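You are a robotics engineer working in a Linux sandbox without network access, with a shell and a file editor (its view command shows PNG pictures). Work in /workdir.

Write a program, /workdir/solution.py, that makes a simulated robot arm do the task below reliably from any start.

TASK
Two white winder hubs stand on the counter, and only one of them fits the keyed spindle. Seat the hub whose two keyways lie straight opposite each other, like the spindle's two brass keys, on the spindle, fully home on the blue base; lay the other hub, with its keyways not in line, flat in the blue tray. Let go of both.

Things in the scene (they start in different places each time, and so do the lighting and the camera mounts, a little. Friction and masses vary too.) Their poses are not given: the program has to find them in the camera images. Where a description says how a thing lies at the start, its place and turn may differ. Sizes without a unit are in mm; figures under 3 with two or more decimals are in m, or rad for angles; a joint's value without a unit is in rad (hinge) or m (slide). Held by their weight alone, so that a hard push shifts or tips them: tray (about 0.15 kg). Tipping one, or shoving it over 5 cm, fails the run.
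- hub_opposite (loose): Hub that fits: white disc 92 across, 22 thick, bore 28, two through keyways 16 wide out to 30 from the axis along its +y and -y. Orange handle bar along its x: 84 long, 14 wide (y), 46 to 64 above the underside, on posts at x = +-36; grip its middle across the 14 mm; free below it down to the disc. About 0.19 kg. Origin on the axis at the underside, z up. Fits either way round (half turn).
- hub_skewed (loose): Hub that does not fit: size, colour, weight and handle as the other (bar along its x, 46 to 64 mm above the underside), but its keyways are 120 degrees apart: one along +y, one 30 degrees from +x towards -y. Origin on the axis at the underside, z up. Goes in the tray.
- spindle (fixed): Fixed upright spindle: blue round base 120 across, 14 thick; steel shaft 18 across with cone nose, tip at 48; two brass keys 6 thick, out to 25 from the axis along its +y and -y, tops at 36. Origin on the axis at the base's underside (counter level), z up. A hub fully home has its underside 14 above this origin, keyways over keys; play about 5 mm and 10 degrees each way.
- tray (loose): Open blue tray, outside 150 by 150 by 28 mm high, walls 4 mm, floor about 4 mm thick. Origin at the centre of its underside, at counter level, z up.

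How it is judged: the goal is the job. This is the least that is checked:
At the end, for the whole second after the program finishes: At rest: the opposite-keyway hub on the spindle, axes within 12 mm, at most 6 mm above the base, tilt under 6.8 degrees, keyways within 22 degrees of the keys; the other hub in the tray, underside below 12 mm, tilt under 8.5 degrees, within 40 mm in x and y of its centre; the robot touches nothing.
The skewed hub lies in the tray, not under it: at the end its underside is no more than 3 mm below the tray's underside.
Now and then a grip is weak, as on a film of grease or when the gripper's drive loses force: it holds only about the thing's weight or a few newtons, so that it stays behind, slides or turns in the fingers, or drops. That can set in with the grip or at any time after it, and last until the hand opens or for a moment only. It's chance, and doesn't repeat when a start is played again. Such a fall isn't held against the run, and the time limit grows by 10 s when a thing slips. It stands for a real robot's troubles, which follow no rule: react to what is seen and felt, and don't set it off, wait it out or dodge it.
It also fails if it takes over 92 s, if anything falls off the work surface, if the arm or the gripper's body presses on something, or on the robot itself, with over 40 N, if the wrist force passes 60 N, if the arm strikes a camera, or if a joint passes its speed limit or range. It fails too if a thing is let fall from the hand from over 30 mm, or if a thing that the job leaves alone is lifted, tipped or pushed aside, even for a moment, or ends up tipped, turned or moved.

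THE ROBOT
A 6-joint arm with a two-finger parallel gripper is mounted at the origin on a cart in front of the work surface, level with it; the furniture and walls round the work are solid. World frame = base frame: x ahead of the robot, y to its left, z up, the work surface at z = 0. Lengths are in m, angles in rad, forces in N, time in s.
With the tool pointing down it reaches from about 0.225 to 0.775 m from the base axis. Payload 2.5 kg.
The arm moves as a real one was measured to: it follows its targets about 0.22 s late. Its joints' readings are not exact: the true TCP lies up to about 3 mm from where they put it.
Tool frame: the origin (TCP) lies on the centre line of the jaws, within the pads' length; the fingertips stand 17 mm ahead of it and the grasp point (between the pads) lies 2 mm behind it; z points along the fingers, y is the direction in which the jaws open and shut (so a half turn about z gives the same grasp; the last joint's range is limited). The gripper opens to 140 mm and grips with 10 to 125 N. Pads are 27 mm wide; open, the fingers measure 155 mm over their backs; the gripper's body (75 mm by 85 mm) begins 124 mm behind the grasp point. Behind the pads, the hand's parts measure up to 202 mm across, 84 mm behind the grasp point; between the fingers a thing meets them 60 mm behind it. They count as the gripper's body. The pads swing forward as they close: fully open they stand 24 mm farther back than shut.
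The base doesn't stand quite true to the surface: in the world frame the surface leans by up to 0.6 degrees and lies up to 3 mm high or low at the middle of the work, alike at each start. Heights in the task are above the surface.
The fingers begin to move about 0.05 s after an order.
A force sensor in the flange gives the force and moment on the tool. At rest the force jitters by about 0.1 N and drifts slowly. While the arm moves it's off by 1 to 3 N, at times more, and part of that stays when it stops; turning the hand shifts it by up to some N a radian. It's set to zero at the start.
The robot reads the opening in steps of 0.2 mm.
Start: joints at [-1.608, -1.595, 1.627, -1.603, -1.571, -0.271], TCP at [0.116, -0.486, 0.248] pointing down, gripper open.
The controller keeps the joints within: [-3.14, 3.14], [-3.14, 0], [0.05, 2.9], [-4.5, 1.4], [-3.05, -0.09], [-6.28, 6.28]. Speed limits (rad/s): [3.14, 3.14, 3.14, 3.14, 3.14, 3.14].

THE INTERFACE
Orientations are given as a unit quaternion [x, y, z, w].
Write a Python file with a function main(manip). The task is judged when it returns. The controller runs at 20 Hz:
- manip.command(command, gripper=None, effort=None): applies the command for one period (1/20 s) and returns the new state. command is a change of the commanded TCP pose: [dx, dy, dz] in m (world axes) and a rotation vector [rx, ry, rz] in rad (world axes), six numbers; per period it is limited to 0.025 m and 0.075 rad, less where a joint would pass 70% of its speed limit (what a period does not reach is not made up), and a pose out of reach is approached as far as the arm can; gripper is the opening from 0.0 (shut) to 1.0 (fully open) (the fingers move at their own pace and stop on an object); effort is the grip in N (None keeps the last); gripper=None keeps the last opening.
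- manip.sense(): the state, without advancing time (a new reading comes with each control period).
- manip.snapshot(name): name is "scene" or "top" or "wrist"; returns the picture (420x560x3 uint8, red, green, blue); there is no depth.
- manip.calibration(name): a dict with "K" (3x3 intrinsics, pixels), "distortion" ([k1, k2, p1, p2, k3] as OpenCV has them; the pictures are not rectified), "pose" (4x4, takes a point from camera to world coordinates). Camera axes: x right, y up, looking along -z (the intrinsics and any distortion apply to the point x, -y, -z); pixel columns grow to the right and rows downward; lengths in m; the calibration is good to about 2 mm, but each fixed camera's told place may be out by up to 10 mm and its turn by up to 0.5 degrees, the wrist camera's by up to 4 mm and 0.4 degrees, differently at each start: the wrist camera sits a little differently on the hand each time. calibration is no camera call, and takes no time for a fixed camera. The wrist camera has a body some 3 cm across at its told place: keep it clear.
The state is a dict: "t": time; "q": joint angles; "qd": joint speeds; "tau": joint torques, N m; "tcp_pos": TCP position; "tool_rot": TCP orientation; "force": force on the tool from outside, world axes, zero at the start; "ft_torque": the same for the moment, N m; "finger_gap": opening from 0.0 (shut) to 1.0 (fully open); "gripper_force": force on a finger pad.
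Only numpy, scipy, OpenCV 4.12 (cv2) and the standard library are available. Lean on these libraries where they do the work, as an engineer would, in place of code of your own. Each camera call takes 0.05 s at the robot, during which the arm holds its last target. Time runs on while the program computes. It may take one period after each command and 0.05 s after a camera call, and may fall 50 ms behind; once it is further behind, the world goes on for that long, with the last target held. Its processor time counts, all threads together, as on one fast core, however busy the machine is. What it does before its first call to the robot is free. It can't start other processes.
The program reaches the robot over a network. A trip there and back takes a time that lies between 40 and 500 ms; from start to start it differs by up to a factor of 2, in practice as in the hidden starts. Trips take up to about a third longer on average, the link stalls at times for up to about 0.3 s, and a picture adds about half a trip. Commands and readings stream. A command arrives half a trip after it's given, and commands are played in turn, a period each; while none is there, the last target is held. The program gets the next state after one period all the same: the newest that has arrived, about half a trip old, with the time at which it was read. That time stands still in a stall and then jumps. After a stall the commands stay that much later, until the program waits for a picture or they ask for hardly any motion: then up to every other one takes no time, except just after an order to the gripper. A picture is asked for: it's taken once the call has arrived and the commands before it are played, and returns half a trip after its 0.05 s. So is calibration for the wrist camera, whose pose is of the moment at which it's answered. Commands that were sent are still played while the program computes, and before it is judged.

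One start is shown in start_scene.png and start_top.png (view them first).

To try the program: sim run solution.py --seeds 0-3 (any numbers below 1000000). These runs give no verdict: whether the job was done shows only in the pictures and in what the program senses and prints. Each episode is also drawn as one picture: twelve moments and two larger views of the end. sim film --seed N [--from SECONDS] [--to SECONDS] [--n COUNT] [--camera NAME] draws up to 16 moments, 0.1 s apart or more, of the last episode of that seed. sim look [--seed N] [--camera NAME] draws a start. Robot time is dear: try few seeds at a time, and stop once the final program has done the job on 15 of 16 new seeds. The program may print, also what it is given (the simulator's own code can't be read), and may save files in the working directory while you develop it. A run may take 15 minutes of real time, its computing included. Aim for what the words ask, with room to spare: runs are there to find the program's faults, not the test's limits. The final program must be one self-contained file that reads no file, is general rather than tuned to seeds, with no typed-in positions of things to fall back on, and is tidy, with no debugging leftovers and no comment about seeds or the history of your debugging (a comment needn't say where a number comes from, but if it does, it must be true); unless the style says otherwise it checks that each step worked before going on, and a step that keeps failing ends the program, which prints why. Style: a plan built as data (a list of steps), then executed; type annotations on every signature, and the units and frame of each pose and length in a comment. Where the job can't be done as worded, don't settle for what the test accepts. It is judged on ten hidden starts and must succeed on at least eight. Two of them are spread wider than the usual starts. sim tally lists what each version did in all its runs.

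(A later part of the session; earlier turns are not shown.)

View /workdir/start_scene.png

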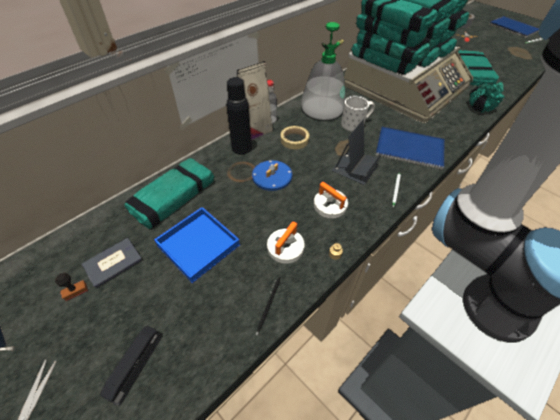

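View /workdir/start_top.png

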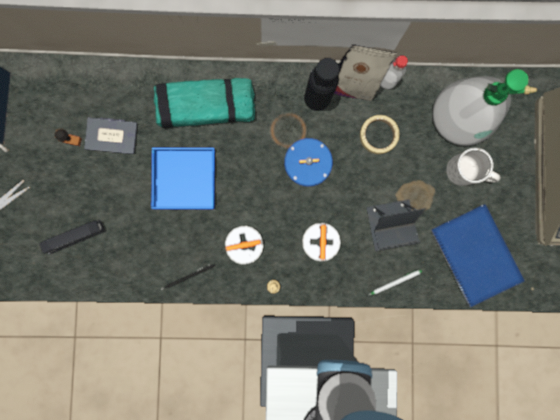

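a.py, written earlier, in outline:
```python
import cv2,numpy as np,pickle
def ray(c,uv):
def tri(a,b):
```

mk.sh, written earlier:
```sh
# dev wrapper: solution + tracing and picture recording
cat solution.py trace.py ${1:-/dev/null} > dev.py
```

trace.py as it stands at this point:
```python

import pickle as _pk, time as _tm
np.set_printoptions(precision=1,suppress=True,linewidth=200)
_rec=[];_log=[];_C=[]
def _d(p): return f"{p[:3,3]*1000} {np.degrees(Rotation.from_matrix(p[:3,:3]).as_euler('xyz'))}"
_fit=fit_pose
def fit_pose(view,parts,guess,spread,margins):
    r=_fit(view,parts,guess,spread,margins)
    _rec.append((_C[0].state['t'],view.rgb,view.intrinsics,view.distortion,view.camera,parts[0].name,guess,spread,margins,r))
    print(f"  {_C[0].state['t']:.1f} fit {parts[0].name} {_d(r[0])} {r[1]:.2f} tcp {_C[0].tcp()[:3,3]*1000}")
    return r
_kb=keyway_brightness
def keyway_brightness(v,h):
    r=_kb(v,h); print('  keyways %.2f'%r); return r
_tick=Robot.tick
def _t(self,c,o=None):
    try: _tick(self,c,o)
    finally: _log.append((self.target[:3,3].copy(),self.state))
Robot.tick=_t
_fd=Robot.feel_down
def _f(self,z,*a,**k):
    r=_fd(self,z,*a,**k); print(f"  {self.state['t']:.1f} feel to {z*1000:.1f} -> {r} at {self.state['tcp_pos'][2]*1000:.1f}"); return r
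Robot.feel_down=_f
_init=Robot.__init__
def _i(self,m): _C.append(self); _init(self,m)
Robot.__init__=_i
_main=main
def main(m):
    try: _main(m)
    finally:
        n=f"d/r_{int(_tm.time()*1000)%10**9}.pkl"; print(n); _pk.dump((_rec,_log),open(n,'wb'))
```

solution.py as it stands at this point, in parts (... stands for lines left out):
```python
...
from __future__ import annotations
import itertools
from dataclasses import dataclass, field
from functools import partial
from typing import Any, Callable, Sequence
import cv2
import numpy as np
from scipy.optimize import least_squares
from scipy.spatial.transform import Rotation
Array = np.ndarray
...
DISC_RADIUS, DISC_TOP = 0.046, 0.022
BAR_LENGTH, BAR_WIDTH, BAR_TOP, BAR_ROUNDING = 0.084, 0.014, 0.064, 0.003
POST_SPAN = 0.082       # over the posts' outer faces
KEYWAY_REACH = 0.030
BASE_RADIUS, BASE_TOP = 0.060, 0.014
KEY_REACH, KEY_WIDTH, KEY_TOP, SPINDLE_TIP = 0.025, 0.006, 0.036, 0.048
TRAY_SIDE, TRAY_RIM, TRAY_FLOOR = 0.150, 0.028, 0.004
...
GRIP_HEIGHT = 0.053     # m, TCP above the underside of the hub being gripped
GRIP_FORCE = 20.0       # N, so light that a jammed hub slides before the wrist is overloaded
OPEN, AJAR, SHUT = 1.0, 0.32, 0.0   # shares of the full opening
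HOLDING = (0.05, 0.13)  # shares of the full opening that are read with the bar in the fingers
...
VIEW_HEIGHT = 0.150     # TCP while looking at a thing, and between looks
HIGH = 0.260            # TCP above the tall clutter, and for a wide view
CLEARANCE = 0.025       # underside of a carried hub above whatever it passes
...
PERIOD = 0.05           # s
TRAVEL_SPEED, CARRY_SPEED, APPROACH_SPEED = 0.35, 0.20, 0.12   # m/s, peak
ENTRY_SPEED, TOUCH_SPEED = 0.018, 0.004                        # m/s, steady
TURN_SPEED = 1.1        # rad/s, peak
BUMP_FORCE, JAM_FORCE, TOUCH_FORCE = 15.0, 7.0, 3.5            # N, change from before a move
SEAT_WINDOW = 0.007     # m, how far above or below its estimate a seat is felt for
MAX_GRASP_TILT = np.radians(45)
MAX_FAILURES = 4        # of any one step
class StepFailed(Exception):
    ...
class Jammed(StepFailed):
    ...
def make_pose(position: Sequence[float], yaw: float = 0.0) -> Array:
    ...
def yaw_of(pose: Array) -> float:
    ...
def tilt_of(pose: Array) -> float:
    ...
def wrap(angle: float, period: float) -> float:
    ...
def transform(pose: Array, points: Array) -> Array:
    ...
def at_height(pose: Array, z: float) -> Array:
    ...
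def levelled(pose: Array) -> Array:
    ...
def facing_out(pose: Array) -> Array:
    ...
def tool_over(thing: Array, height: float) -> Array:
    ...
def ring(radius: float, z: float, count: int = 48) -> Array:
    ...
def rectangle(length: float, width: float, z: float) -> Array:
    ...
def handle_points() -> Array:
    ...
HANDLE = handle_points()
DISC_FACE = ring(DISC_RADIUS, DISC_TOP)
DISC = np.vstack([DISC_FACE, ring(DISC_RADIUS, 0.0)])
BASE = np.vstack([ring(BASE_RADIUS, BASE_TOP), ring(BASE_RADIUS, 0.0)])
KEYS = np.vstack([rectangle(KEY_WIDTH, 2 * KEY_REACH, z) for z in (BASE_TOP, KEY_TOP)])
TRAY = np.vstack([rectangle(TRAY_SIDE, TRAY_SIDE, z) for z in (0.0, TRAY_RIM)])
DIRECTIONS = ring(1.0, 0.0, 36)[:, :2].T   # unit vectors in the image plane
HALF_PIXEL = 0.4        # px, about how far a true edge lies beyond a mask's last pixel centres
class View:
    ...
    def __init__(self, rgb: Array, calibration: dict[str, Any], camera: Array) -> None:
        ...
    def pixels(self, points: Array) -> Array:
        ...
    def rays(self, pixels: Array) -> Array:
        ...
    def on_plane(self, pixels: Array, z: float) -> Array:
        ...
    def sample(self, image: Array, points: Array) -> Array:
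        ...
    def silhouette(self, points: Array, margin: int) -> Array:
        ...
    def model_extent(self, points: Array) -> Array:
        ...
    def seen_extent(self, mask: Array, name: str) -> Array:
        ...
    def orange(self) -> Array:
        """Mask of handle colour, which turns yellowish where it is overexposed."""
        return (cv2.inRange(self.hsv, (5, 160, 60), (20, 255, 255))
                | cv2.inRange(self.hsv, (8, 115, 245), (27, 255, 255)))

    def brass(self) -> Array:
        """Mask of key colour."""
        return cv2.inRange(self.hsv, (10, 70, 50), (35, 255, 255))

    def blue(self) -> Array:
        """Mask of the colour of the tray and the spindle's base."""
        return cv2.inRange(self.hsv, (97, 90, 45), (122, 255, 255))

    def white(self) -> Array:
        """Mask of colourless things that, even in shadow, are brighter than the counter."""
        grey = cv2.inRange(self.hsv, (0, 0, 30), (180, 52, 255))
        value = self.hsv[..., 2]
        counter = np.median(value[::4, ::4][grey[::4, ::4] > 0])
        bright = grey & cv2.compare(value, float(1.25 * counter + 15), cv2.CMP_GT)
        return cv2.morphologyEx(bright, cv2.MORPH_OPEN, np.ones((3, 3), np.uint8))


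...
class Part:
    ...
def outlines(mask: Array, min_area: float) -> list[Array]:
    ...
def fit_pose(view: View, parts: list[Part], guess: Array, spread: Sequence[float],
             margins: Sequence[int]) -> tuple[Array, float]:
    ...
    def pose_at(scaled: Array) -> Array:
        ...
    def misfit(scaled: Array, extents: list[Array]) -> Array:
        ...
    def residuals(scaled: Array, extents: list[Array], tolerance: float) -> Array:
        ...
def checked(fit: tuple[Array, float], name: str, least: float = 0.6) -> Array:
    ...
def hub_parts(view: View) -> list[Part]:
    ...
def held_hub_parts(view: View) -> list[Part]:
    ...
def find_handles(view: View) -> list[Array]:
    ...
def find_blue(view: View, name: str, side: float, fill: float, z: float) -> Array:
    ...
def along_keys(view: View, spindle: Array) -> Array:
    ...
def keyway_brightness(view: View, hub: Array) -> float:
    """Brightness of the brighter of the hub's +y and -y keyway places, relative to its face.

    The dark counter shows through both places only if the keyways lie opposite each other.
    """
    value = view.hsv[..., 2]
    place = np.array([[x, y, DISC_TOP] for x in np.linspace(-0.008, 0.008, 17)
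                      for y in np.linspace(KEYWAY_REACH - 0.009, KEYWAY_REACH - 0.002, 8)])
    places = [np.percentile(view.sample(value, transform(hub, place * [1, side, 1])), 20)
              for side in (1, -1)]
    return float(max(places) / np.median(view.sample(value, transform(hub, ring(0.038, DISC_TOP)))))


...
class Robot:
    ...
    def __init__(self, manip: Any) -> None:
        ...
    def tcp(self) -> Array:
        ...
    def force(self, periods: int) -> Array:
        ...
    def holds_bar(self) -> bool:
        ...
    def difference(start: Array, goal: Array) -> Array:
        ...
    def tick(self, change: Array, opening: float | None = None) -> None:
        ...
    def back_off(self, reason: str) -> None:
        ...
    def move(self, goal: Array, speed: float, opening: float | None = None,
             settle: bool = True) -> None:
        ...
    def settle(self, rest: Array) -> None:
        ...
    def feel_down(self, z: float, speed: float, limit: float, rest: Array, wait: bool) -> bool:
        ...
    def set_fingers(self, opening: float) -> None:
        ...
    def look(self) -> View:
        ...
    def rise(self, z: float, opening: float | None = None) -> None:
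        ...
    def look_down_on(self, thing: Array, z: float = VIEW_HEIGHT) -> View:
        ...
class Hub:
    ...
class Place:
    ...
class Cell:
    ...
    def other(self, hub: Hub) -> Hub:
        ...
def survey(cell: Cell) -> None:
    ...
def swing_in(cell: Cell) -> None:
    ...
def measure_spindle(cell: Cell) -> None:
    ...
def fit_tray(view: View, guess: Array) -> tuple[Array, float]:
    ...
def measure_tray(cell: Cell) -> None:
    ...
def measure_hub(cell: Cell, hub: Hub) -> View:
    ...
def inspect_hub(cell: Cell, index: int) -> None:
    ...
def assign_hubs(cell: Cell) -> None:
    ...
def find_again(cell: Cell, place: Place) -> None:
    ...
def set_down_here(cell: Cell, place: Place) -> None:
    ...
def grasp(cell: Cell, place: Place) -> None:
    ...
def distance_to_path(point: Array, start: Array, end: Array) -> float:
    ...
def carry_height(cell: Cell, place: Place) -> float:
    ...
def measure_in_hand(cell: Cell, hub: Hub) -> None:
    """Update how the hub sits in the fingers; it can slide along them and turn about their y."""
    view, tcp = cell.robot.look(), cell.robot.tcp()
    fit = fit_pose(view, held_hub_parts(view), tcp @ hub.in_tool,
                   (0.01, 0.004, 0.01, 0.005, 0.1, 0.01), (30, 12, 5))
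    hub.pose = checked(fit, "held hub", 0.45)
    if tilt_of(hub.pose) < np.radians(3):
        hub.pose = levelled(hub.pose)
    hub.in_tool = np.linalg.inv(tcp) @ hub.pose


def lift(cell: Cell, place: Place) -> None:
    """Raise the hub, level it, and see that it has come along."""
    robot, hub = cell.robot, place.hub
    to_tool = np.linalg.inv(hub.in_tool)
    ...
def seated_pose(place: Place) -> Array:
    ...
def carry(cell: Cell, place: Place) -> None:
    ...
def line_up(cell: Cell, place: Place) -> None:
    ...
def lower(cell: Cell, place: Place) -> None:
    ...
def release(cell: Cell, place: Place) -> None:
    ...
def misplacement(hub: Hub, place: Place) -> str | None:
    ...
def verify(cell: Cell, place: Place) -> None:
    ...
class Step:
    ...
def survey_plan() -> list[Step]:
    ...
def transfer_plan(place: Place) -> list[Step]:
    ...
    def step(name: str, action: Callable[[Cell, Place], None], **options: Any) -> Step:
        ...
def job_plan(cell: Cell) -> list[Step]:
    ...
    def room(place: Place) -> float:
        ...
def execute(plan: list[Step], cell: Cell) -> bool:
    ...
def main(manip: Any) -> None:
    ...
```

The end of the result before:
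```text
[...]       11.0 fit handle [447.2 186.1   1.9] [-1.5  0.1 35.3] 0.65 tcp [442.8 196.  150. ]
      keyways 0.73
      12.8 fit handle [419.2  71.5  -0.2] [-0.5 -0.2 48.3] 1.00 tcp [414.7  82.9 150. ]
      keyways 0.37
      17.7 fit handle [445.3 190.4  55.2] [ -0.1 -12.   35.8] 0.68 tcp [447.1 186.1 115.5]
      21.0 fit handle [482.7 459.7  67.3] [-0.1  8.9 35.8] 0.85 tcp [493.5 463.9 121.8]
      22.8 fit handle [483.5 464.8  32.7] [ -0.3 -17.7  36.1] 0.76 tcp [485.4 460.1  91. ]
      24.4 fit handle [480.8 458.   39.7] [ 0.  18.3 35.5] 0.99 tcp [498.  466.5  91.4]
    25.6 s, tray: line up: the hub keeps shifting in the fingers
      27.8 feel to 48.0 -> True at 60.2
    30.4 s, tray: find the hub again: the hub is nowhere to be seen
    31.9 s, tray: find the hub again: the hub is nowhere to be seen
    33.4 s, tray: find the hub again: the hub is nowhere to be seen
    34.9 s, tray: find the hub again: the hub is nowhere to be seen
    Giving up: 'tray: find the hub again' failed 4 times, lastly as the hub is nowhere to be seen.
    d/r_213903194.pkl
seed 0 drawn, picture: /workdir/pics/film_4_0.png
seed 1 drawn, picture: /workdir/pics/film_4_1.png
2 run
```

```bash
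cd /workdir; cat > show.py <<'E'
import sys,pickle,numpy as np,cv2
from solution import *
def load(f):
    rec,log=pickle.load(open(f,'rb'))
    return [(r[0],View(r[1],{'K':r[2],'distortion':r[3]},r[4]@np.diag([1.,-1,-1,1])),*r[5:]) for r in rec],log
if __name__=='__main__':
    rec,log=load(sys.argv[1]); tiles=[]
    for t,v,n,g,sp,mg,(p,s) in rec:
        im=v.rgb[...,::-1].copy()
        for P in dict(handle=(HANDLE,DISC),base=(BASE,KEYS),tray=(TRAY,))[n]:
            cv2.polylines(im,[cv2.convexHull(v.pixels(transform(p,P)).round().astype(np.int32))],True,(0,255,0),1)
        cv2.putText(im,f'{t:.1f} {s:.2f}',(5,20),0,.7,(0,0,255),2); tiles.append(im)
    a,b=(int(x) for x in sys.argv[2:4]) if len(sys.argv)>2 else (0,12)
    tiles=tiles[a:b]
    while len(tiles)%4: tiles.append(0*tiles[0])
    cv2.imwrite('m.png',np.vstack([np.hstack(tiles[i:i+4]) for i in range(0,len(tiles),4)]))
E
python3 show.py d/r_213903194.pkl
```

View /workdir/m.png

View /workdir/pics/film_4_0.png

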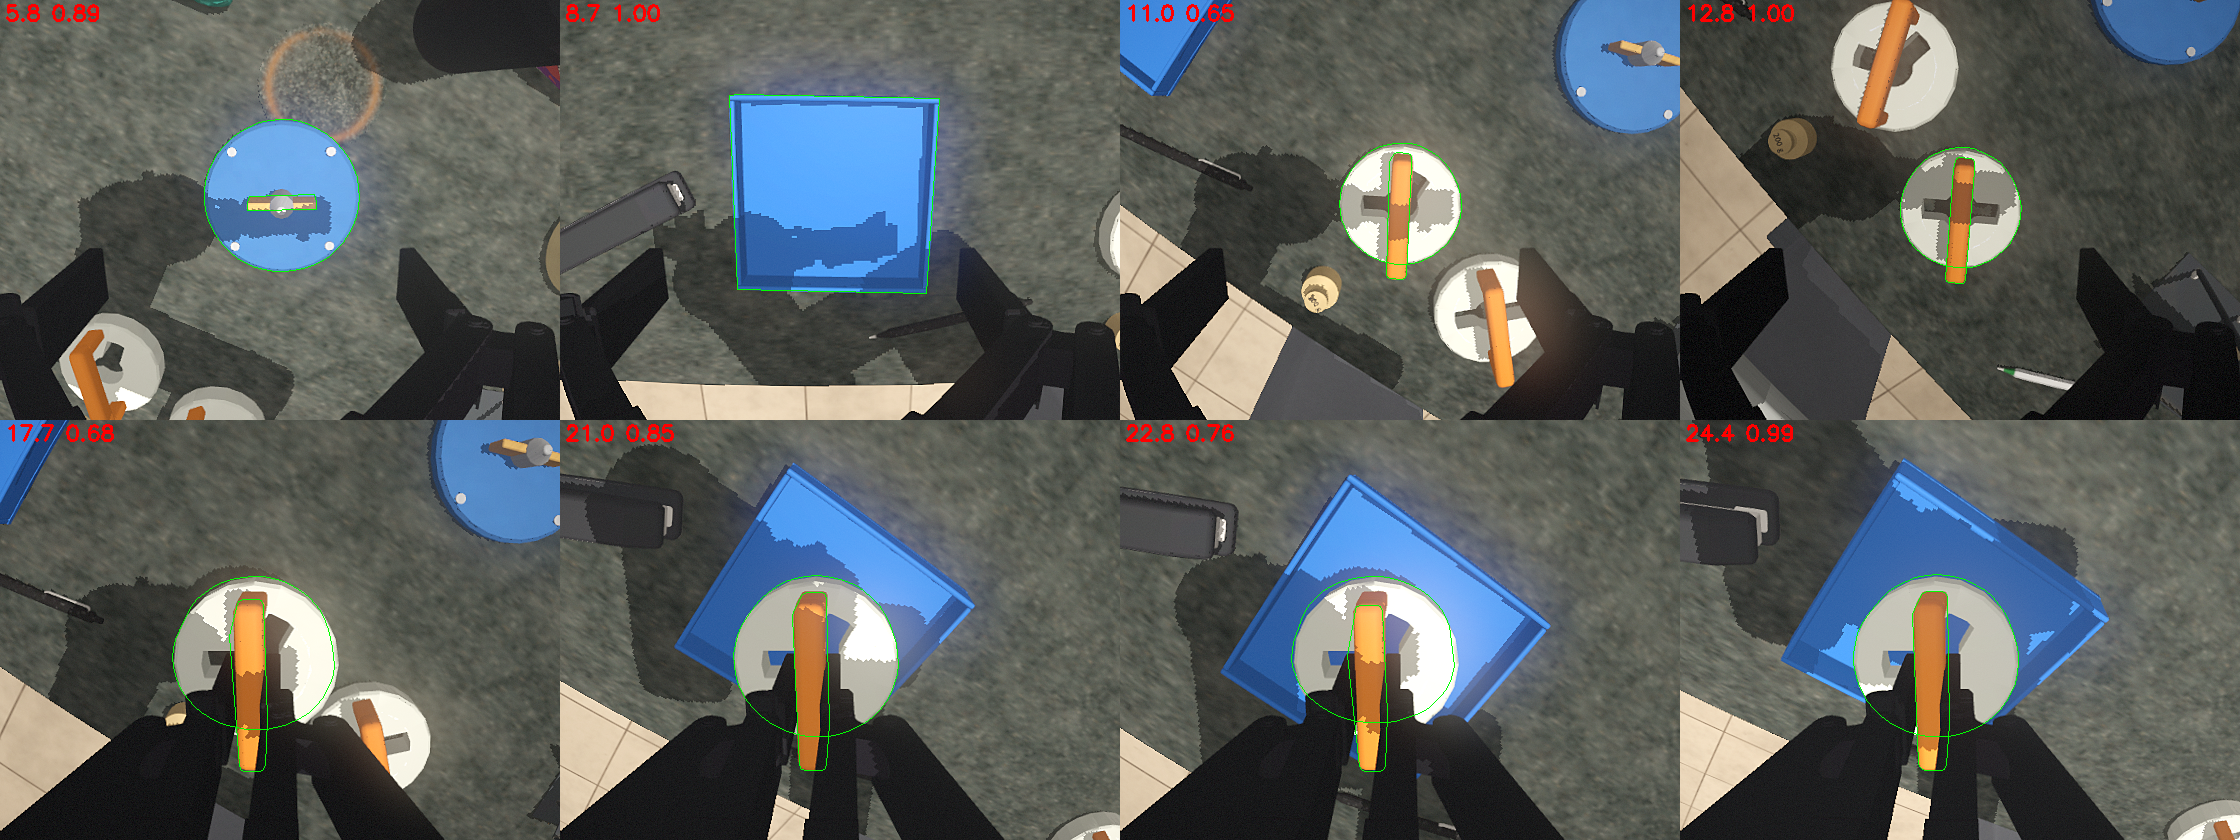

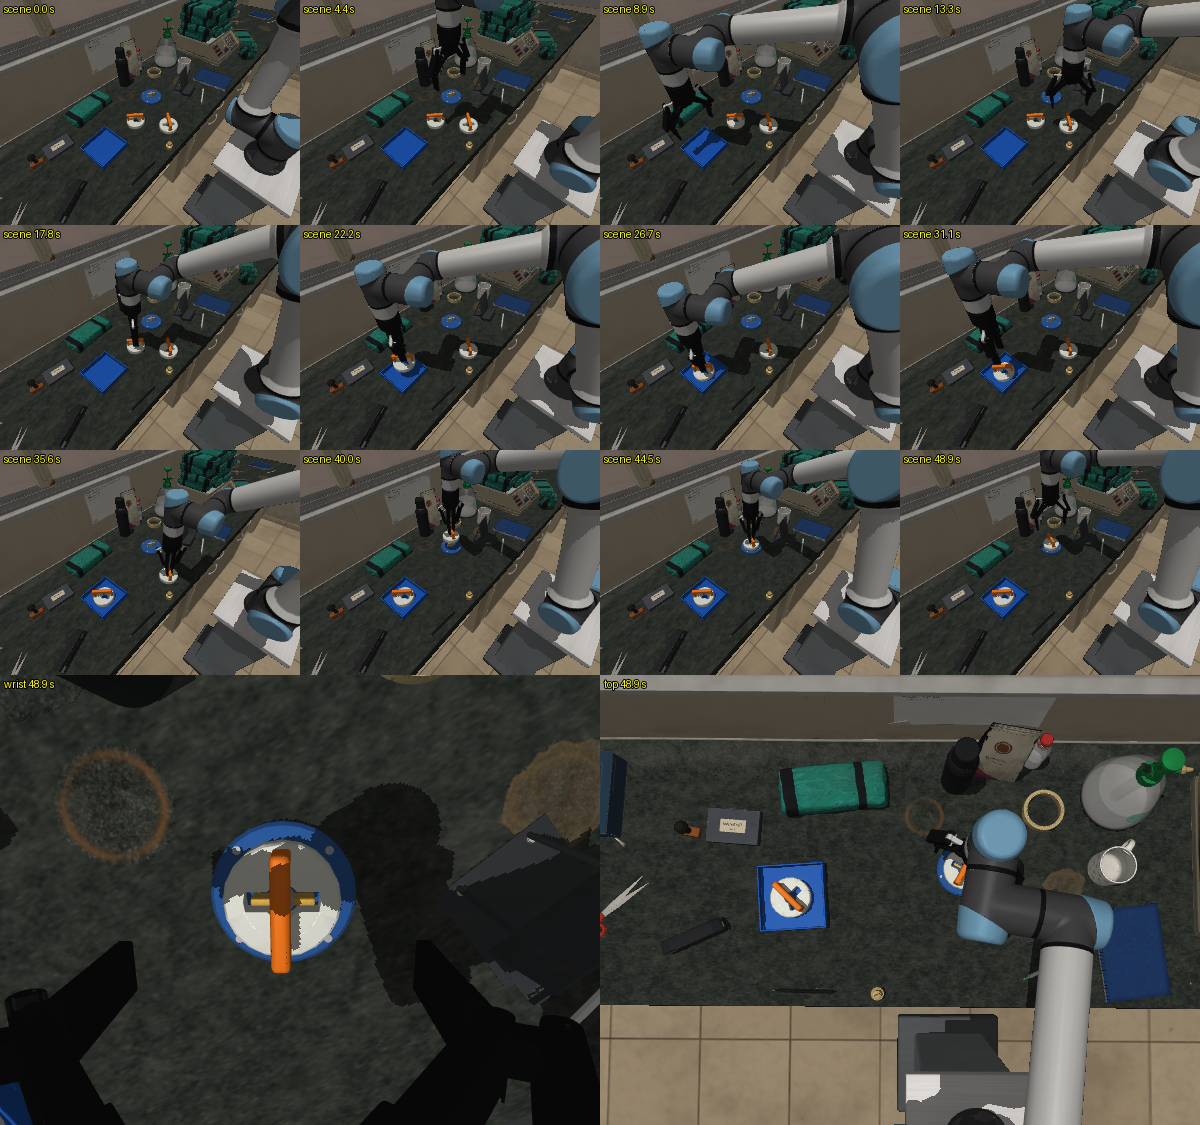

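```bash
cd /workdir; cat > col.py <<'E'
import glob,sys
from show import *
np.set_printoptions(precision=0,suppress=True,linewidth=200)
tiles=[]
for f in sorted(glob.glob('d/r_*.pkl')):
    rec,log=load(f)
    for t,v,n,g,sp,mg,(p,s) in rec:
        if n=='handle':
            m=cv2.inRange(v.hsv,(0,70,50),(30,255,255))&v.silhouette(transform(p,HANDLE),6)
            m=cv2.erode(m,np.ones((3,3)));x=v.hsv[m>0]
            a=x[x[:,2]<245];b=x[x[:,2]>=245]
            print(f[-8:],round(t),'H',np.percentile(a[:,0],[1,50,99]),'S',np.percentile(a[:,1],[1,50]),*(['satH',np.percentile(b[:,0],[1,99]),np.percentile(b[:,1],[1,50])] if len(b) else []))
            c=v.pixels(p[None,:3,3])[0].astype(int); tiles.append(cv2.resize(v.rgb[c[1]-100:c[1]+120,c[0]-100:c[0]+100,::-1],None,fx=2,fy=2,interpolation=0))
        if n=='base':
            m=cv2.erode(v.brass(),np.ones((3,3)))&v.silhouette(transform(p,KEYS),2);x=v.hsv[m>0];print('brass',np.percentile(x,[2,50,98],axis=0).T.ravel())
cv2.imwrite('m.png',np.vstack([np.hstack(tiles[i:i+5]) for i in (0,5)]))
E
python3 col.py
```

View /workdir/m.png

```text
brass [ 10.  19.  25.  76.  95. 117. 143. 255. 255.]
3194.pkl 11 H [11. 12. 15.] S [124. 153.] satH [14. 18.] [146. 159.]
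3194.pkl 13 H [11. 13. 15.] S [152. 182.] satH [14. 15.] [179. 182.]
3194.pkl 18 H [ 8. 13. 15.] S [ 74. 195.] satH [14. 18.] [161. 178.]
3194.pkl 21 H [ 8. 13. 14.] S [126. 190.] satH [13. 20.] [149. 164.]
3194.pkl 23 H [ 6. 13. 15.] S [ 83. 192.] satH [13. 21.] [144. 168.]
3194.pkl 24 H [11. 14. 15.] S [153. 187.] satH [15. 24.] [156. 174.]
brass [ 21.  22.  30.  77. 122. 141. 149. 233. 255.]
5344.pkl 11 H [13. 14. 16.] S [189. 196.] satH [16. 20.] [158. 171.]
5344.pkl 14 H [12. 15. 16.] S [179. 199.] satH [16. 17.] [175. 182.]
5344.pkl 21 H [13. 14. 16.] S [189. 197.] satH [16. 19.] [165. 176.]
5344.pkl 23 H [13. 14. 16.] S [189. 199.] satH [16. 18.] [172. 182.]
5344.pkl 31 H [13. 14. 16.] S [189. 198.] satH [16. 19.] [165. 178.]
5344.pkl 38 H [13. 14. 21.] S [ 86. 196.] satH [16. 20.] [162. 177.]
5344.pkl 40 H [13. 14. 15.] S [185. 192.] satH [16. 25.] [129. 166.]
5344.pkl 47 H [13. 14. 21.] S [131. 193.] satH [16. 27.] [ 97. 169.]
```

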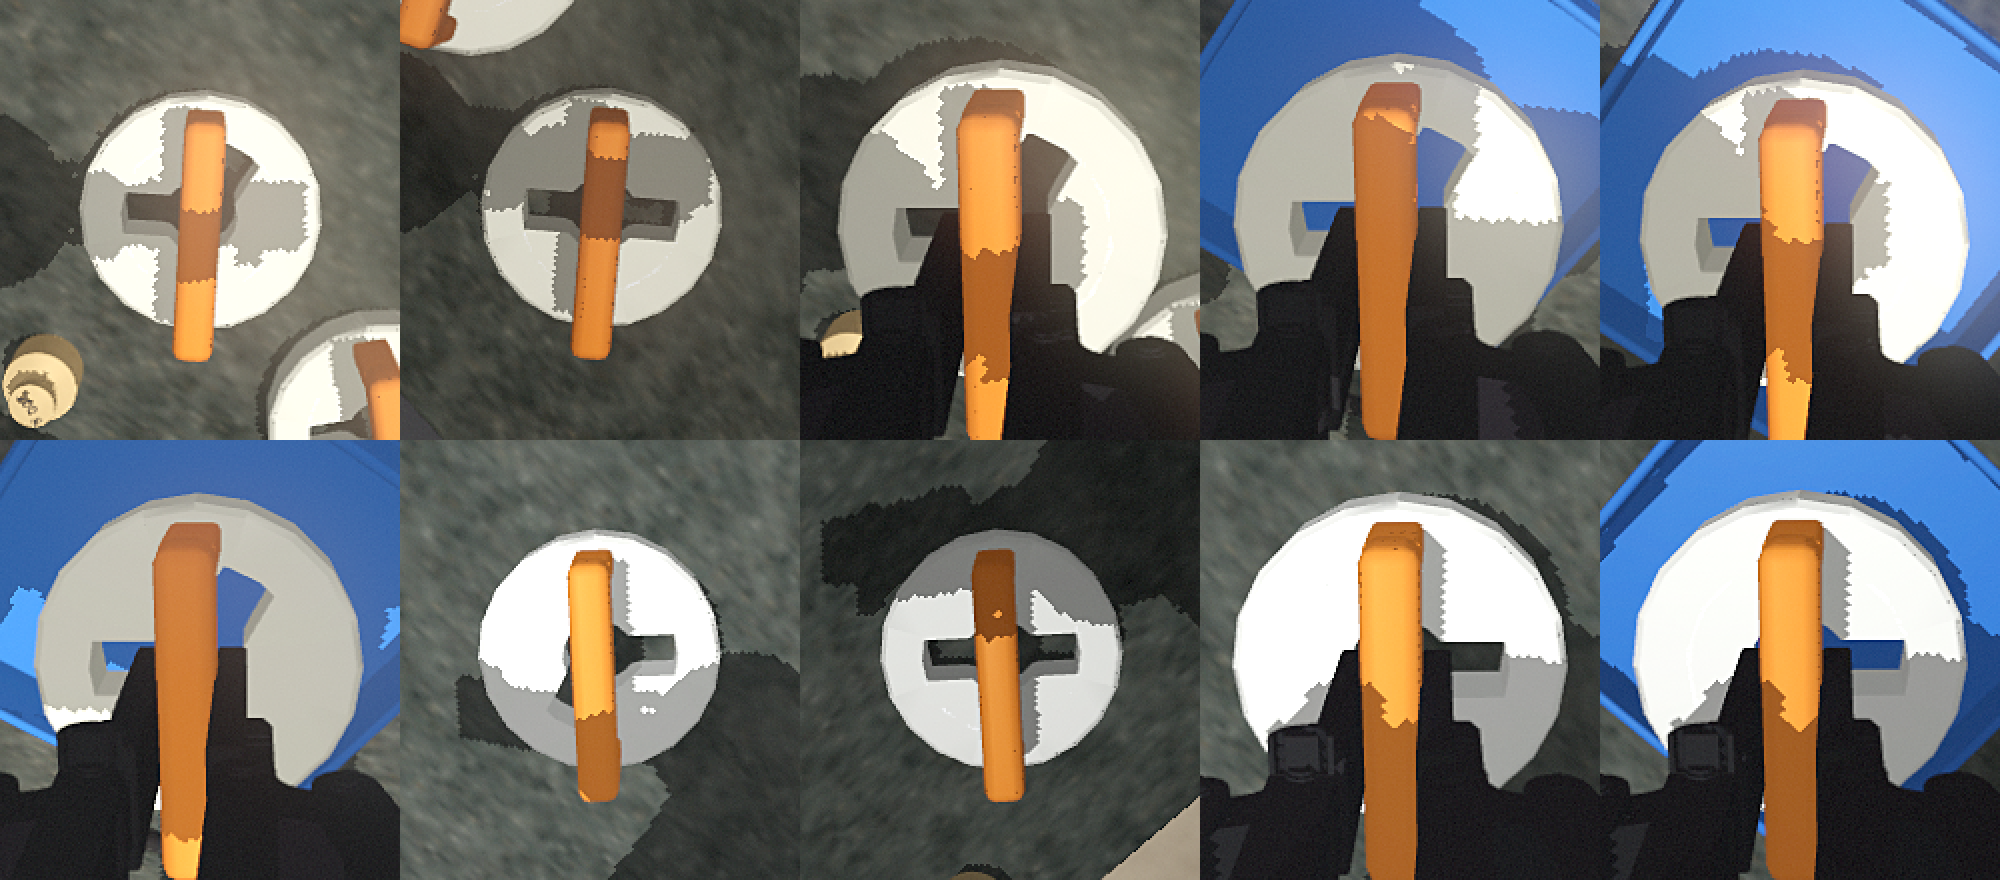

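```bash
cd /workdir; python3 - <<'E'
s=open('solution.py').read()
s=s.replace('''        """Mask of handle colour, which turns yellowish where it is overexposed."""
        return (cv2.inRange(self.hsv, (5, 160, 60), (20, 255, 255))
                | cv2.inRange(self.hsv, (8, 115, 245), (27, 255, 255)))
''','''        """Mask of handle colour, which pales in glare and turns yellowish where overexposed."""
        vivid = cv2.compare(cv2.subtract(self.rgb[..., 0], self.rgb[..., 2]), 50, cv2.CMP_GT)
        return vivid & (cv2.inRange(self.hsv, (2, 95, 0), (18, 255, 255))
                        | cv2.inRange(self.hsv, (2, 110, 240), (28, 255, 255)))
''')
s=s.replace("(10, 70, 50), (35, 255, 255)","(5, 60, 50), (38, 255, 255)")
s=s.replace('''        grey = cv2.inRange(self.hsv, (0, 0, 30), (180, 52, 255))
        value = self.hsv[..., 2]
        counter = np.median(value[::4, ::4][grey[::4, ::4] > 0])
        bright = grey & cv2.compare(value, float(1.25 * counter + 15), cv2.CMP_GT)
''','''        bright = cv2.inRange(self.hsv, (0, 0, int(1.25 * self.counter() + 15)), (180, 52, 255))
''')
s=s.replace('''    def white(self)''','''    def counter(self) -> float:
        """Brightness of the counter, which makes up most of what is dull and not black."""
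        hsv = self.hsv[::4, ::4]
        return float(np.median(hsv[(hsv[..., 1] < 70) & (hsv[..., 2] > 30), 2]))

    def white(self)''')
s=s.replace("relative to its face.","relative to the counter.")
s=s.replace("max(places) / np.median(view.sample(value, transform(hub, ring(0.038, DISC_TOP)))))","max(places) / view.counter())")
s=s.replace('''    """Update how the hub sits in the fingers; it can slide along them and turn about their y."""
    view, tcp = cell.robot.look(), cell.robot.tcp()
    fit = fit_pose(view, held_hub_parts(view), tcp @ hub.in_tool,
                   (0.01, 0.004, 0.01, 0.005, 0.1, 0.01), (30, 12, 5))
    hub.pose = checked(fit, "held hub", 0.45)
    if tilt_of(hub.pose) < np.radians(3):
        hub.pose = levelled(hub.pose)
    hub.in_tool = np.linalg.inv(tcp) @ hub.pose
''','''    """Update how the hub sits in the fingers; it can slide along them and turn about their y.

    A slight tilt is within the measurement's error, and is believed only from a close fit.
    """
    view, tcp = cell.robot.look(), cell.robot.tcp()
    parts, guess, margins = held_hub_parts(view), tcp @ hub.in_tool, (30, 12, 5)
    fit = fit_pose(view, parts, levelled(guess), (0.01, 0.004, 0.01, 0.001, 0.001, 0.01), margins)
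    tilted = fit_pose(view, parts, guess, (0.01, 0.004, 0.01, 0.005, 0.1, 0.01), margins)
    if tilt_of(tilted[0]) > np.radians(4) and tilted[1] > max(fit[1], 0.85):
        hub.pose = tilted[0]
    else:
        hub.pose = levelled(checked(fit, "held hub"))
    hub.in_tool = np.linalg.inv(tcp) @ hub.pose
''')
s=s.replace("A slight tilt is within the measurement's error, and is believed only from a close fit.","A tilt is believed only if it is beyond the measurement's error and fits the picture closely.")
open('solution.py','w').write(s)
E
cat > refit.py <<'E'
import glob,sys
from show import *
np.set_printoptions(precision=1,suppress=True,linewidth=200)
def d(p): return f"{p[:3,3]*1000} {np.degrees(Rotation.from_matrix(p[:3,:3]).as_euler('xyz'))}"
for f in sys.argv[1:] or sorted(glob.glob('d/r_*.pkl')):
    rec,log=load(f);print(f)
    for t,v,n,g,sp,mg,(p,s) in rec:
        parts={'base':lambda v:[Part("base", v.blue(), BASE, BASE), Part("keys", v.brass(), KEYS, KEYS)],'tray':lambda v:[Part("tray", v.blue(), TRAY, TRAY)],'handle':held_hub_parts if sp[1]==.004 else hub_parts}[n](v)
        q,r=fit_pose(v,parts,g,sp,mg)
        print(f'{t:.1f}',n,d(p),f'{s:.2f} ->',d(q),f'{r:.2f}',f'{keyway_brightness(v,q):.2f}' if n=='handle' and sp[1]>.004 else '')
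E
python3 refit.py; python3 off.py | head -16
```

```text
d/r_213903194.pkl
5.8 base [647.6 114.9   1. ] [-0.   0.  27.5] 0.89 -> [647.5 114.9   0.9] [-0.  0. 27.] 0.88 
8.7 tray [481.5 461.   -0.3] [ 0. -0. -1.] 1.00 -> [481.5 461.   -0.3] [ 0. -0. -1.] 1.00 
11.0 handle [447.2 186.1   1.9] [-1.5  0.1 35.3] 0.65 -> [446.7 186.1   1. ] [-0.6 -0.6 34.5] 0.88 2.03
12.8 handle [419.2  71.5  -0.2] [-0.5 -0.2 48.3] 1.00 -> [419.6  72.    1.3] [-0.5 -0.3 48.3] 1.00 1.18
17.7 handle [445.3 190.4  55.2] [ -0.1 -12.   35.8] 0.68 -> [445.9 188.2  62.1] [-0.2 -0.5 35.7] 0.82 
21.0 handle [482.7 459.7  67.3] [-0.1  8.9 35.8] 0.85 -> [483.4 460.   68.3] [-0.1  9.9 35.6] 1.00 
22.8 handle [483.5 464.8  32.7] [ -0.3 -17.7  36.1] 0.76 -> [481.6 460.9  36.3] [-0.1  1.6 35.7] 1.00 
24.4 handle [480.8 458.   39.7] [ 0.  18.3 35.5] 0.99 -> [481.1 458.1  40.1] [-0.1 18.8 35.3] 1.00 
d/r_213915344.pkl
5.9 base [613.   34.5   1.7] [  0.    0.  -27.2] 0.93 -> [613.   34.5   1.8] [  0.    0.  -27.1] 0.93 
8.6 tray [546.4 423.2   1. ] [0.  0.  4.5] 1.00 -> [546.4 423.2   1. ] [0.  0.  4.5] 1.00 
10.8 handle [548.2 221.2   0.2] [ 0.3 -0.6 46.9] 1.00 -> [548.6 221.4   1.2] [ 0.1 -0.8 46.8] 1.00 2.71
13.9 handle [405.8 138.9   1.2] [  0.6  -0.1 -40.3] 0.99 -> [405.9 138.8   1.5] [  0.6  -0.4 -40.2] 0.99 0.82
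20.5 handle [549.4 221.8  65.3] [ 0.1 -1.8 46.9] 1.00 -> [549.4 221.8  65.5] [ 0.1 -1.5 46.8] 1.00 
23.0 handle [546.2 422.8  63.2] [ 0.1 -1.4 47.1] 1.00 -> [546.3 422.9  63.5] [ 0.1 -1.2 47. ] 1.00 
30.6 handle [545.7 422.7   2.4] [ 0.   0.2 46.7] 0.99 -> [546.  422.9   3.1] [-0.1  0.1 46.8] 0.99 3.04
37.6 handle [405.9 138.2  74.7] [  0.1  -0.8 -40.3] 1.00 -> [406.1 137.9  75.2] [  0.1  -0.9 -40.5] 1.00 
40.4 handle [613.   34.4  74.6] [  0.1  -1.3 -27.2] 1.00 -> [613.   34.4  74.8] [  0.1  -0.9 -27.4] 1.00 
47.4 handle [613.   35.4  15.3] [  0.6  -0.3 -27.1] 0.86 -> [613.3  34.9  16.8] [  0.3  -0.7 -27.1] 0.88 1.53
['[496.5 149.8   0. ] rpy [  0.    0.  159.8]', '[386.8 240.7   0. ] rpy [ 0.   0.  43.5]']
[543.5 358.6   0. ] rpy [ 0.   0.  -7.7] [629.6  53.    0. ] rpy [  0.    0.  -22.3]
[619.4  51.1   0. ] rpy [  0.    0.  -23.3] | [618.8  51.4  -0.6] rpy [ -0.   0. -23.] 0.8888888888888888 0.012555050000000012
[619.6  51.4   0. ] rpy [  0.    0.  -23.5] | [618.9  51.5  -0.9] rpy [  0.   -0.  -23.9] 0.875 0.01265236000000003
tray [531.9 356.5  -0.9] rpy [ 0.  -0.  -7.4] 1.0
hub 0 [378.8 236.   -1.8] rpy [-0.3 -0.8 45.6] 0.99 3.36 0.017
hub2 0 [378.7 236.1  -1.6] rpy [-0.1 -0.2 45.6] 0.99 3.48 0.018
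hub 1 [485.8 148.5   0. ] rpy [ -0.2  -0.8 -19.4] 0.99 0.55 0.018
hub2 1 [486.  148.7  -0.1] rpy [  0.   -0.8 -19.5] 0.97 0.56 0.018
pre 1 [486.3 148.9  -0.4] rpy [ -0.1  -1.1 -19.5] 0.92 0.61 0.019
grip 1 [489.2 151.1  -0.3] rpy [ -0.3  -3.7 -20.2] 0.83 0.6 0.022
after 1 [487.1 151.3   0.2] rpy [ -0.1  -0.6 -19.9] 0.99 0.54 0.019
hub 1 [487.9 145.2  -1.2] rpy [  0.3   0.4 -19.6] 0.97 1.34 0.019
hub2 1 [488.2 145.   -1.6] rpy [  0.2   0.2 -19.4] 0.97 1.63 0.02
sp 1 [486.5 146.2   0.8] rpy [ -0.2  -2.3 -19.3] 1.0 1.34 0.016
hub 0 [375.6 239.4  -3.2] rpy [-1.8 -0.5 45.6] 0.83 2.03 0.024
```

```bash
cd /workdir; sh mk.sh; sim run dev.py --seeds 1-4
```

```text
seed 1: ran (45.75 s)
  peaks (forces smoothed over 0.04 s; joint_speed as a share of its limit): {'wrist_N': 12.56, 'joint_speed': 0.38}
  printed:
      5.8 fit base [647.5 114.9   0.9] [-0.  0. 27.] 0.89 tcp [641.3 124.3 150. ]
      8.7 fit tray [481.5 461.   -0.3] [ 0. -0. -1.] 1.00 tcp [476.9 465.6 150. ]
      11.0 fit handle [447.  186.8   1. ] [-0.7 -0.7 34.4] 0.86 tcp [442.6 196.3 150. ]
      keyways 2.00
      12.8 fit handle [419.5  72.7   1.4] [-0.4 -0.3 48.3] 1.00 tcp [414.3  83.4 150. ]
      keyways 1.11
      17.8 fit handle [445.2 188.7  62.7] [-0.   0.  34.8] 0.85 tcp [446.9 186.8 115.5]
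      17.8 fit handle [445.1 188.6  62.8] [-0.1  0.3 34.9] 0.86 tcp [446.9 186.8 115.5]
      21.0 fit handle [481.1 461.   61.7] [ 0.  -0.  34.9] 1.00 tcp [483.1 459.  115.3]
      21.0 fit handle [481.6 461.3  61.6] [-0.1 -1.2 34.9] 1.00 tcp [483.1 459.  115.3]
      23.6 feel to 64.3 -> False at 71.7
      25.7 feel to 50.3 -> True at 57.9
      28.0 fit handle [481.3 461.2   1.9] [-0.1 -0.2 34.5] 0.81 tcp [481.5 461.  150. ]
      34.4 fit handle [417.3  74.3  73.5] [-0.  -0.  48.6] 0.86 tcp [419.4  72.7 126.7]
      34.4 fit handle [418.1  75.   73.7] [-0.2 -2.  48.7] 0.88 tcp [419.4  72.7 126.7]
      37.4 fit handle [647.4 114.9  73.8] [-0.  -0.  27.1] 0.92 tcp [648.8 112.7 126.8]
      37.4 fit handle [648.2 115.2  73.7] [-0.1 -1.7 27.1] 0.93 tcp [648.8 112.7 126.8]
      40.3 feel to 75.0 -> False at 82.4
      42.0 feel to 61.0 -> True at 69.8
      44.2 fit handle [647.7 115.1  15.9] [-0.3 -0.9 27. ] 0.86 tcp [647.5 114.9 150. ]
    Done: one hub is home on the spindle and the other lies in the tray.
    d/r_214031749.pkl
seed 2: ran (42.25 s)
  peaks (forces smoothed over 0.04 s; joint_speed as a share of its limit): {'wrist_N': 11.81, 'joint_speed': 0.37}
  printed:
      5.8 fit base [618.8  52.7  -0.4] [ -0.    0.  -22.4] 0.89 tcp [629.5  53.  150. ]
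      8.1 fit tray [532.  356.7  -0.8] [ 0.  -0.  -7.2] 1.00 tcp [543.6 358.5 150. ]
      10.1 fit handle [378.8 236.   -1.4] [-0.4 -0.8 45.4] 0.99 tcp [386.8 240.7 150. ]
      keyways 3.42
      12.6 fit handle [486.  148.5   0.4] [ -0.1  -0.8 -19.6] 0.99 tcp [496.5 149.8 150. ]
      keyways 0.58
      17.1 fit handle [485.6 147.9  72.2] [  0.   -0.  -19.8] 1.00 tcp [485.9 148.5 125.4]
      17.1 fit handle [485.9 147.7  72.1] [  0.   -0.8 -19.7] 1.00 tcp [485.9 148.5 125.4]
      19.4 fit handle [618.7  52.7  72.5] [ -0.   -0.  -22.5] 1.00 tcp [619.   53.3 125.7]
      19.4 fit handle [619.   52.5  72.4] [ -0.   -0.7 -22.5] 1.00 tcp [619.   53.3 125.7]
      22.2 feel to 73.7 -> False at 79.8
      23.9 feel to 59.7 -> True at 68.6
      25.8 fit handle [619.   52.3  15. ] [ -0.2  -0.9 -22.4] 0.86 tcp [618.8  52.7 150. ]
      31.6 fit handle [379.6 235.8  64. ] [ 0.   0.  45.2] 0.90 tcp [378.7 236.  115.1]
      31.6 fit handle [379.5 235.7  64.1] [ 0.2  0.2 45.3] 0.90 tcp [378.7 236.  115.1]
      34.1 fit handle [531.8 356.3  60.5] [ 0.  -0.  45.5] 1.00 tcp [531.  356.8 113.1]
      34.1 fit handle [532.  356.6  60.4] [ 0.  -0.7 45.5] 1.00 tcp [531.  356.8 113.1]
      36.7 feel to 62.8 -> False at 69.1
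      38.7 feel to 48.8 -> True at 56.3
      40.8 fit handle [532.5 356.2   2.4] [-0.7 -0.3 45.1] 0.99 tcp [532.  356.7 150. ]
    Done: one hub is home on the spindle and the other lies in the tray.
    d/r_214031082.pkl
seed 3: ran (50.93 s)
  peaks (forces smoothed over 0.04 s; joint_speed as a share of its limit): {'wrist_N': 10.58, 'joint_speed': 0.35}
  printed:
      6.4 fit base [682.4  17.8   2.4] [0.  0.  5.1] 0.90 tcp [682.4   8.5 150. ]
      9.2 fit tray [601.8 383.1   1.5] [ 0.   0.  -5.3] 1.00 tcp [602.6 372.2 150. ]
      13.2 fit handle [412.1 289.8  -0. ] [ -0.2  -0.6 122.4] 0.99 tcp [410.7 282.  150. ]
      keyways 1.65
      17.4 fit handle [475.3 123.    2.2] [  0.4  -1.  -11.9] 1.00 tcp [474.3 112.8 150. ]
      keyways 0.52
      22.2 fit handle [475.1 123.2  75.3] [  0.   -0.  -11.9] 1.00 tcp [475.1 123.  128.2]
      22.2 fit handle [475.7 123.2  75.1] [  0.1  -1.2 -11.9] 1.00 tcp [475.1 123.  128.2]
      25.1 fit handle [682.1  17.9  74.6] [ 0.  -0.   5.1] 1.00 tcp [682.3  17.6 128. ]
      25.1 fit handle [682.4  18.   74.6] [ 0.1 -0.6  5.1] 1.00 tcp [682.3  17.6 128. ]
      28.0 feel to 76.8 -> False at 83.7
      29.9 feel to 62.8 -> True at 70.8
      32.0 fit handle [683.3  18.1  17.5] [-0.  -1.4  5.3] 0.92 tcp [682.4  17.8 150. ]
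      39.9 fit handle [411.8 289.7  65.2] [  0.   -0.  122.6] 1.00 tcp [412.  289.7 117.3]
      39.9 fit handle [411.5 290.3  65.1] [ -0.   -1.3 122.6] 1.00 tcp [412.  289.7 117.3]
      42.6 fit handle [601.6 383.3  64.6] [  0.   -0.  122.5] 1.00 tcp [601.9 383.1 116.4]
      42.6 fit handle [601.2 383.8  64.4] [  0.1  -1.2 122.5] 1.00 tcp [601.9 383.1 116.4]
      45.2 feel to 64.3 -> False at 71.2
      47.2 feel to 50.3 -> True at 58.0
      49.4 fit handle [602.  382.2   4. ] [  0.1   0.7 122.4] 0.99 tcp [601.8 383.1 150. ]
    Done: one hub is home on the spindle and the other lies in the tray.
    d/r_214040278.pkl
seed 4: ran (50.01 s)
  peaks (forces smoothed over 0.04 s; joint_speed as a share of its limit): {'wrist_N': 13.73, 'joint_speed': 0.44}
  printed:
      5.7 fit base [614.6  64.2  -2.2] [  0.    0.  -23.3] 0.90 tcp [604.1  66.3 150. ]
      8.6 fit tray [426.7 452.9  -4.4] [ 0.   0.  -4.7] 1.00 tcp [422.5 451.9 150. ]
      11.8 fit handle [535.5 202.3  -4.1] [-0.5 -0.4 92.6] 1.00 tcp [526.9 205.5 150. ]
      keyways 1.01
      14.0 fit handle [457.   34.9  -4.2] [-0.3 -0.7 38. ] 0.99 tcp [446.8  39.4 150. ]
      keyways 2.09
      20.4 fit handle [535.3 202.9  72.2] [ 0.  -0.  92.8] 1.00 tcp [535.4 202.3 123.6]
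      20.4 fit handle [535.3 203.7  72. ] [-0.  -1.7 92.9] 1.00 tcp [535.4 202.3 123.6]
      24.2 fit handle [614.4  64.2  70.5] [  0.   -0.  -23.4] 1.00 tcp [614.   64.4 122. ]
      24.2 fit handle [614.8  64.1  70.4] [  0.   -0.9 -23.4] 1.00 tcp [614.   64.4 122. ]
      27.1 feel to 70.4 -> False at 77.2
      29.1 feel to 56.4 -> True at 64.0
      31.2 fit handle [615.   64.3  11.3] [  0.1  -0.5 -23.3] 0.85 tcp [614.6  64.2 150. ]
      37.2 fit handle [457.   35.2  59.8] [ 0.  -0.  38.2] 1.00 tcp [456.9  35.  111.4]
      37.2 fit handle [457.8  35.8  59.6] [ 0.  -1.9 38.2] 1.00 tcp [456.9  35.  111.4]
      41.6 fit handle [426.3 452.5  57.7] [ 0.  -0.  38.1] 0.79 tcp [426.4 452.5 110. ]
      41.6 fit handle [427.6 454.9  56.6] [ -0.4 -13.4  39.1] 0.72 tcp [426.4 452.5 110. ]
      44.1 feel to 58.8 -> False at 65.5
      46.3 feel to 44.8 -> True at 51.8
      48.5 fit handle [426.6 452.7  -2.4] [-0.3  0.1 38. ] 0.81 tcp [426.7 452.9 150. ]
    Done: one hub is home on the spindle and the other lies in the tray.
    d/r_214041556.pkl
seed 1 drawn, picture: /workdir/pics/film_8_1.png
seed 2 drawn, picture: /workdir/pics/film_8_2.png
seed 3 drawn, picture: /workdir/pics/film_8_3.png
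seed 4 drawn, picture: /workdir/pics/film_8_4.png
4 run
```

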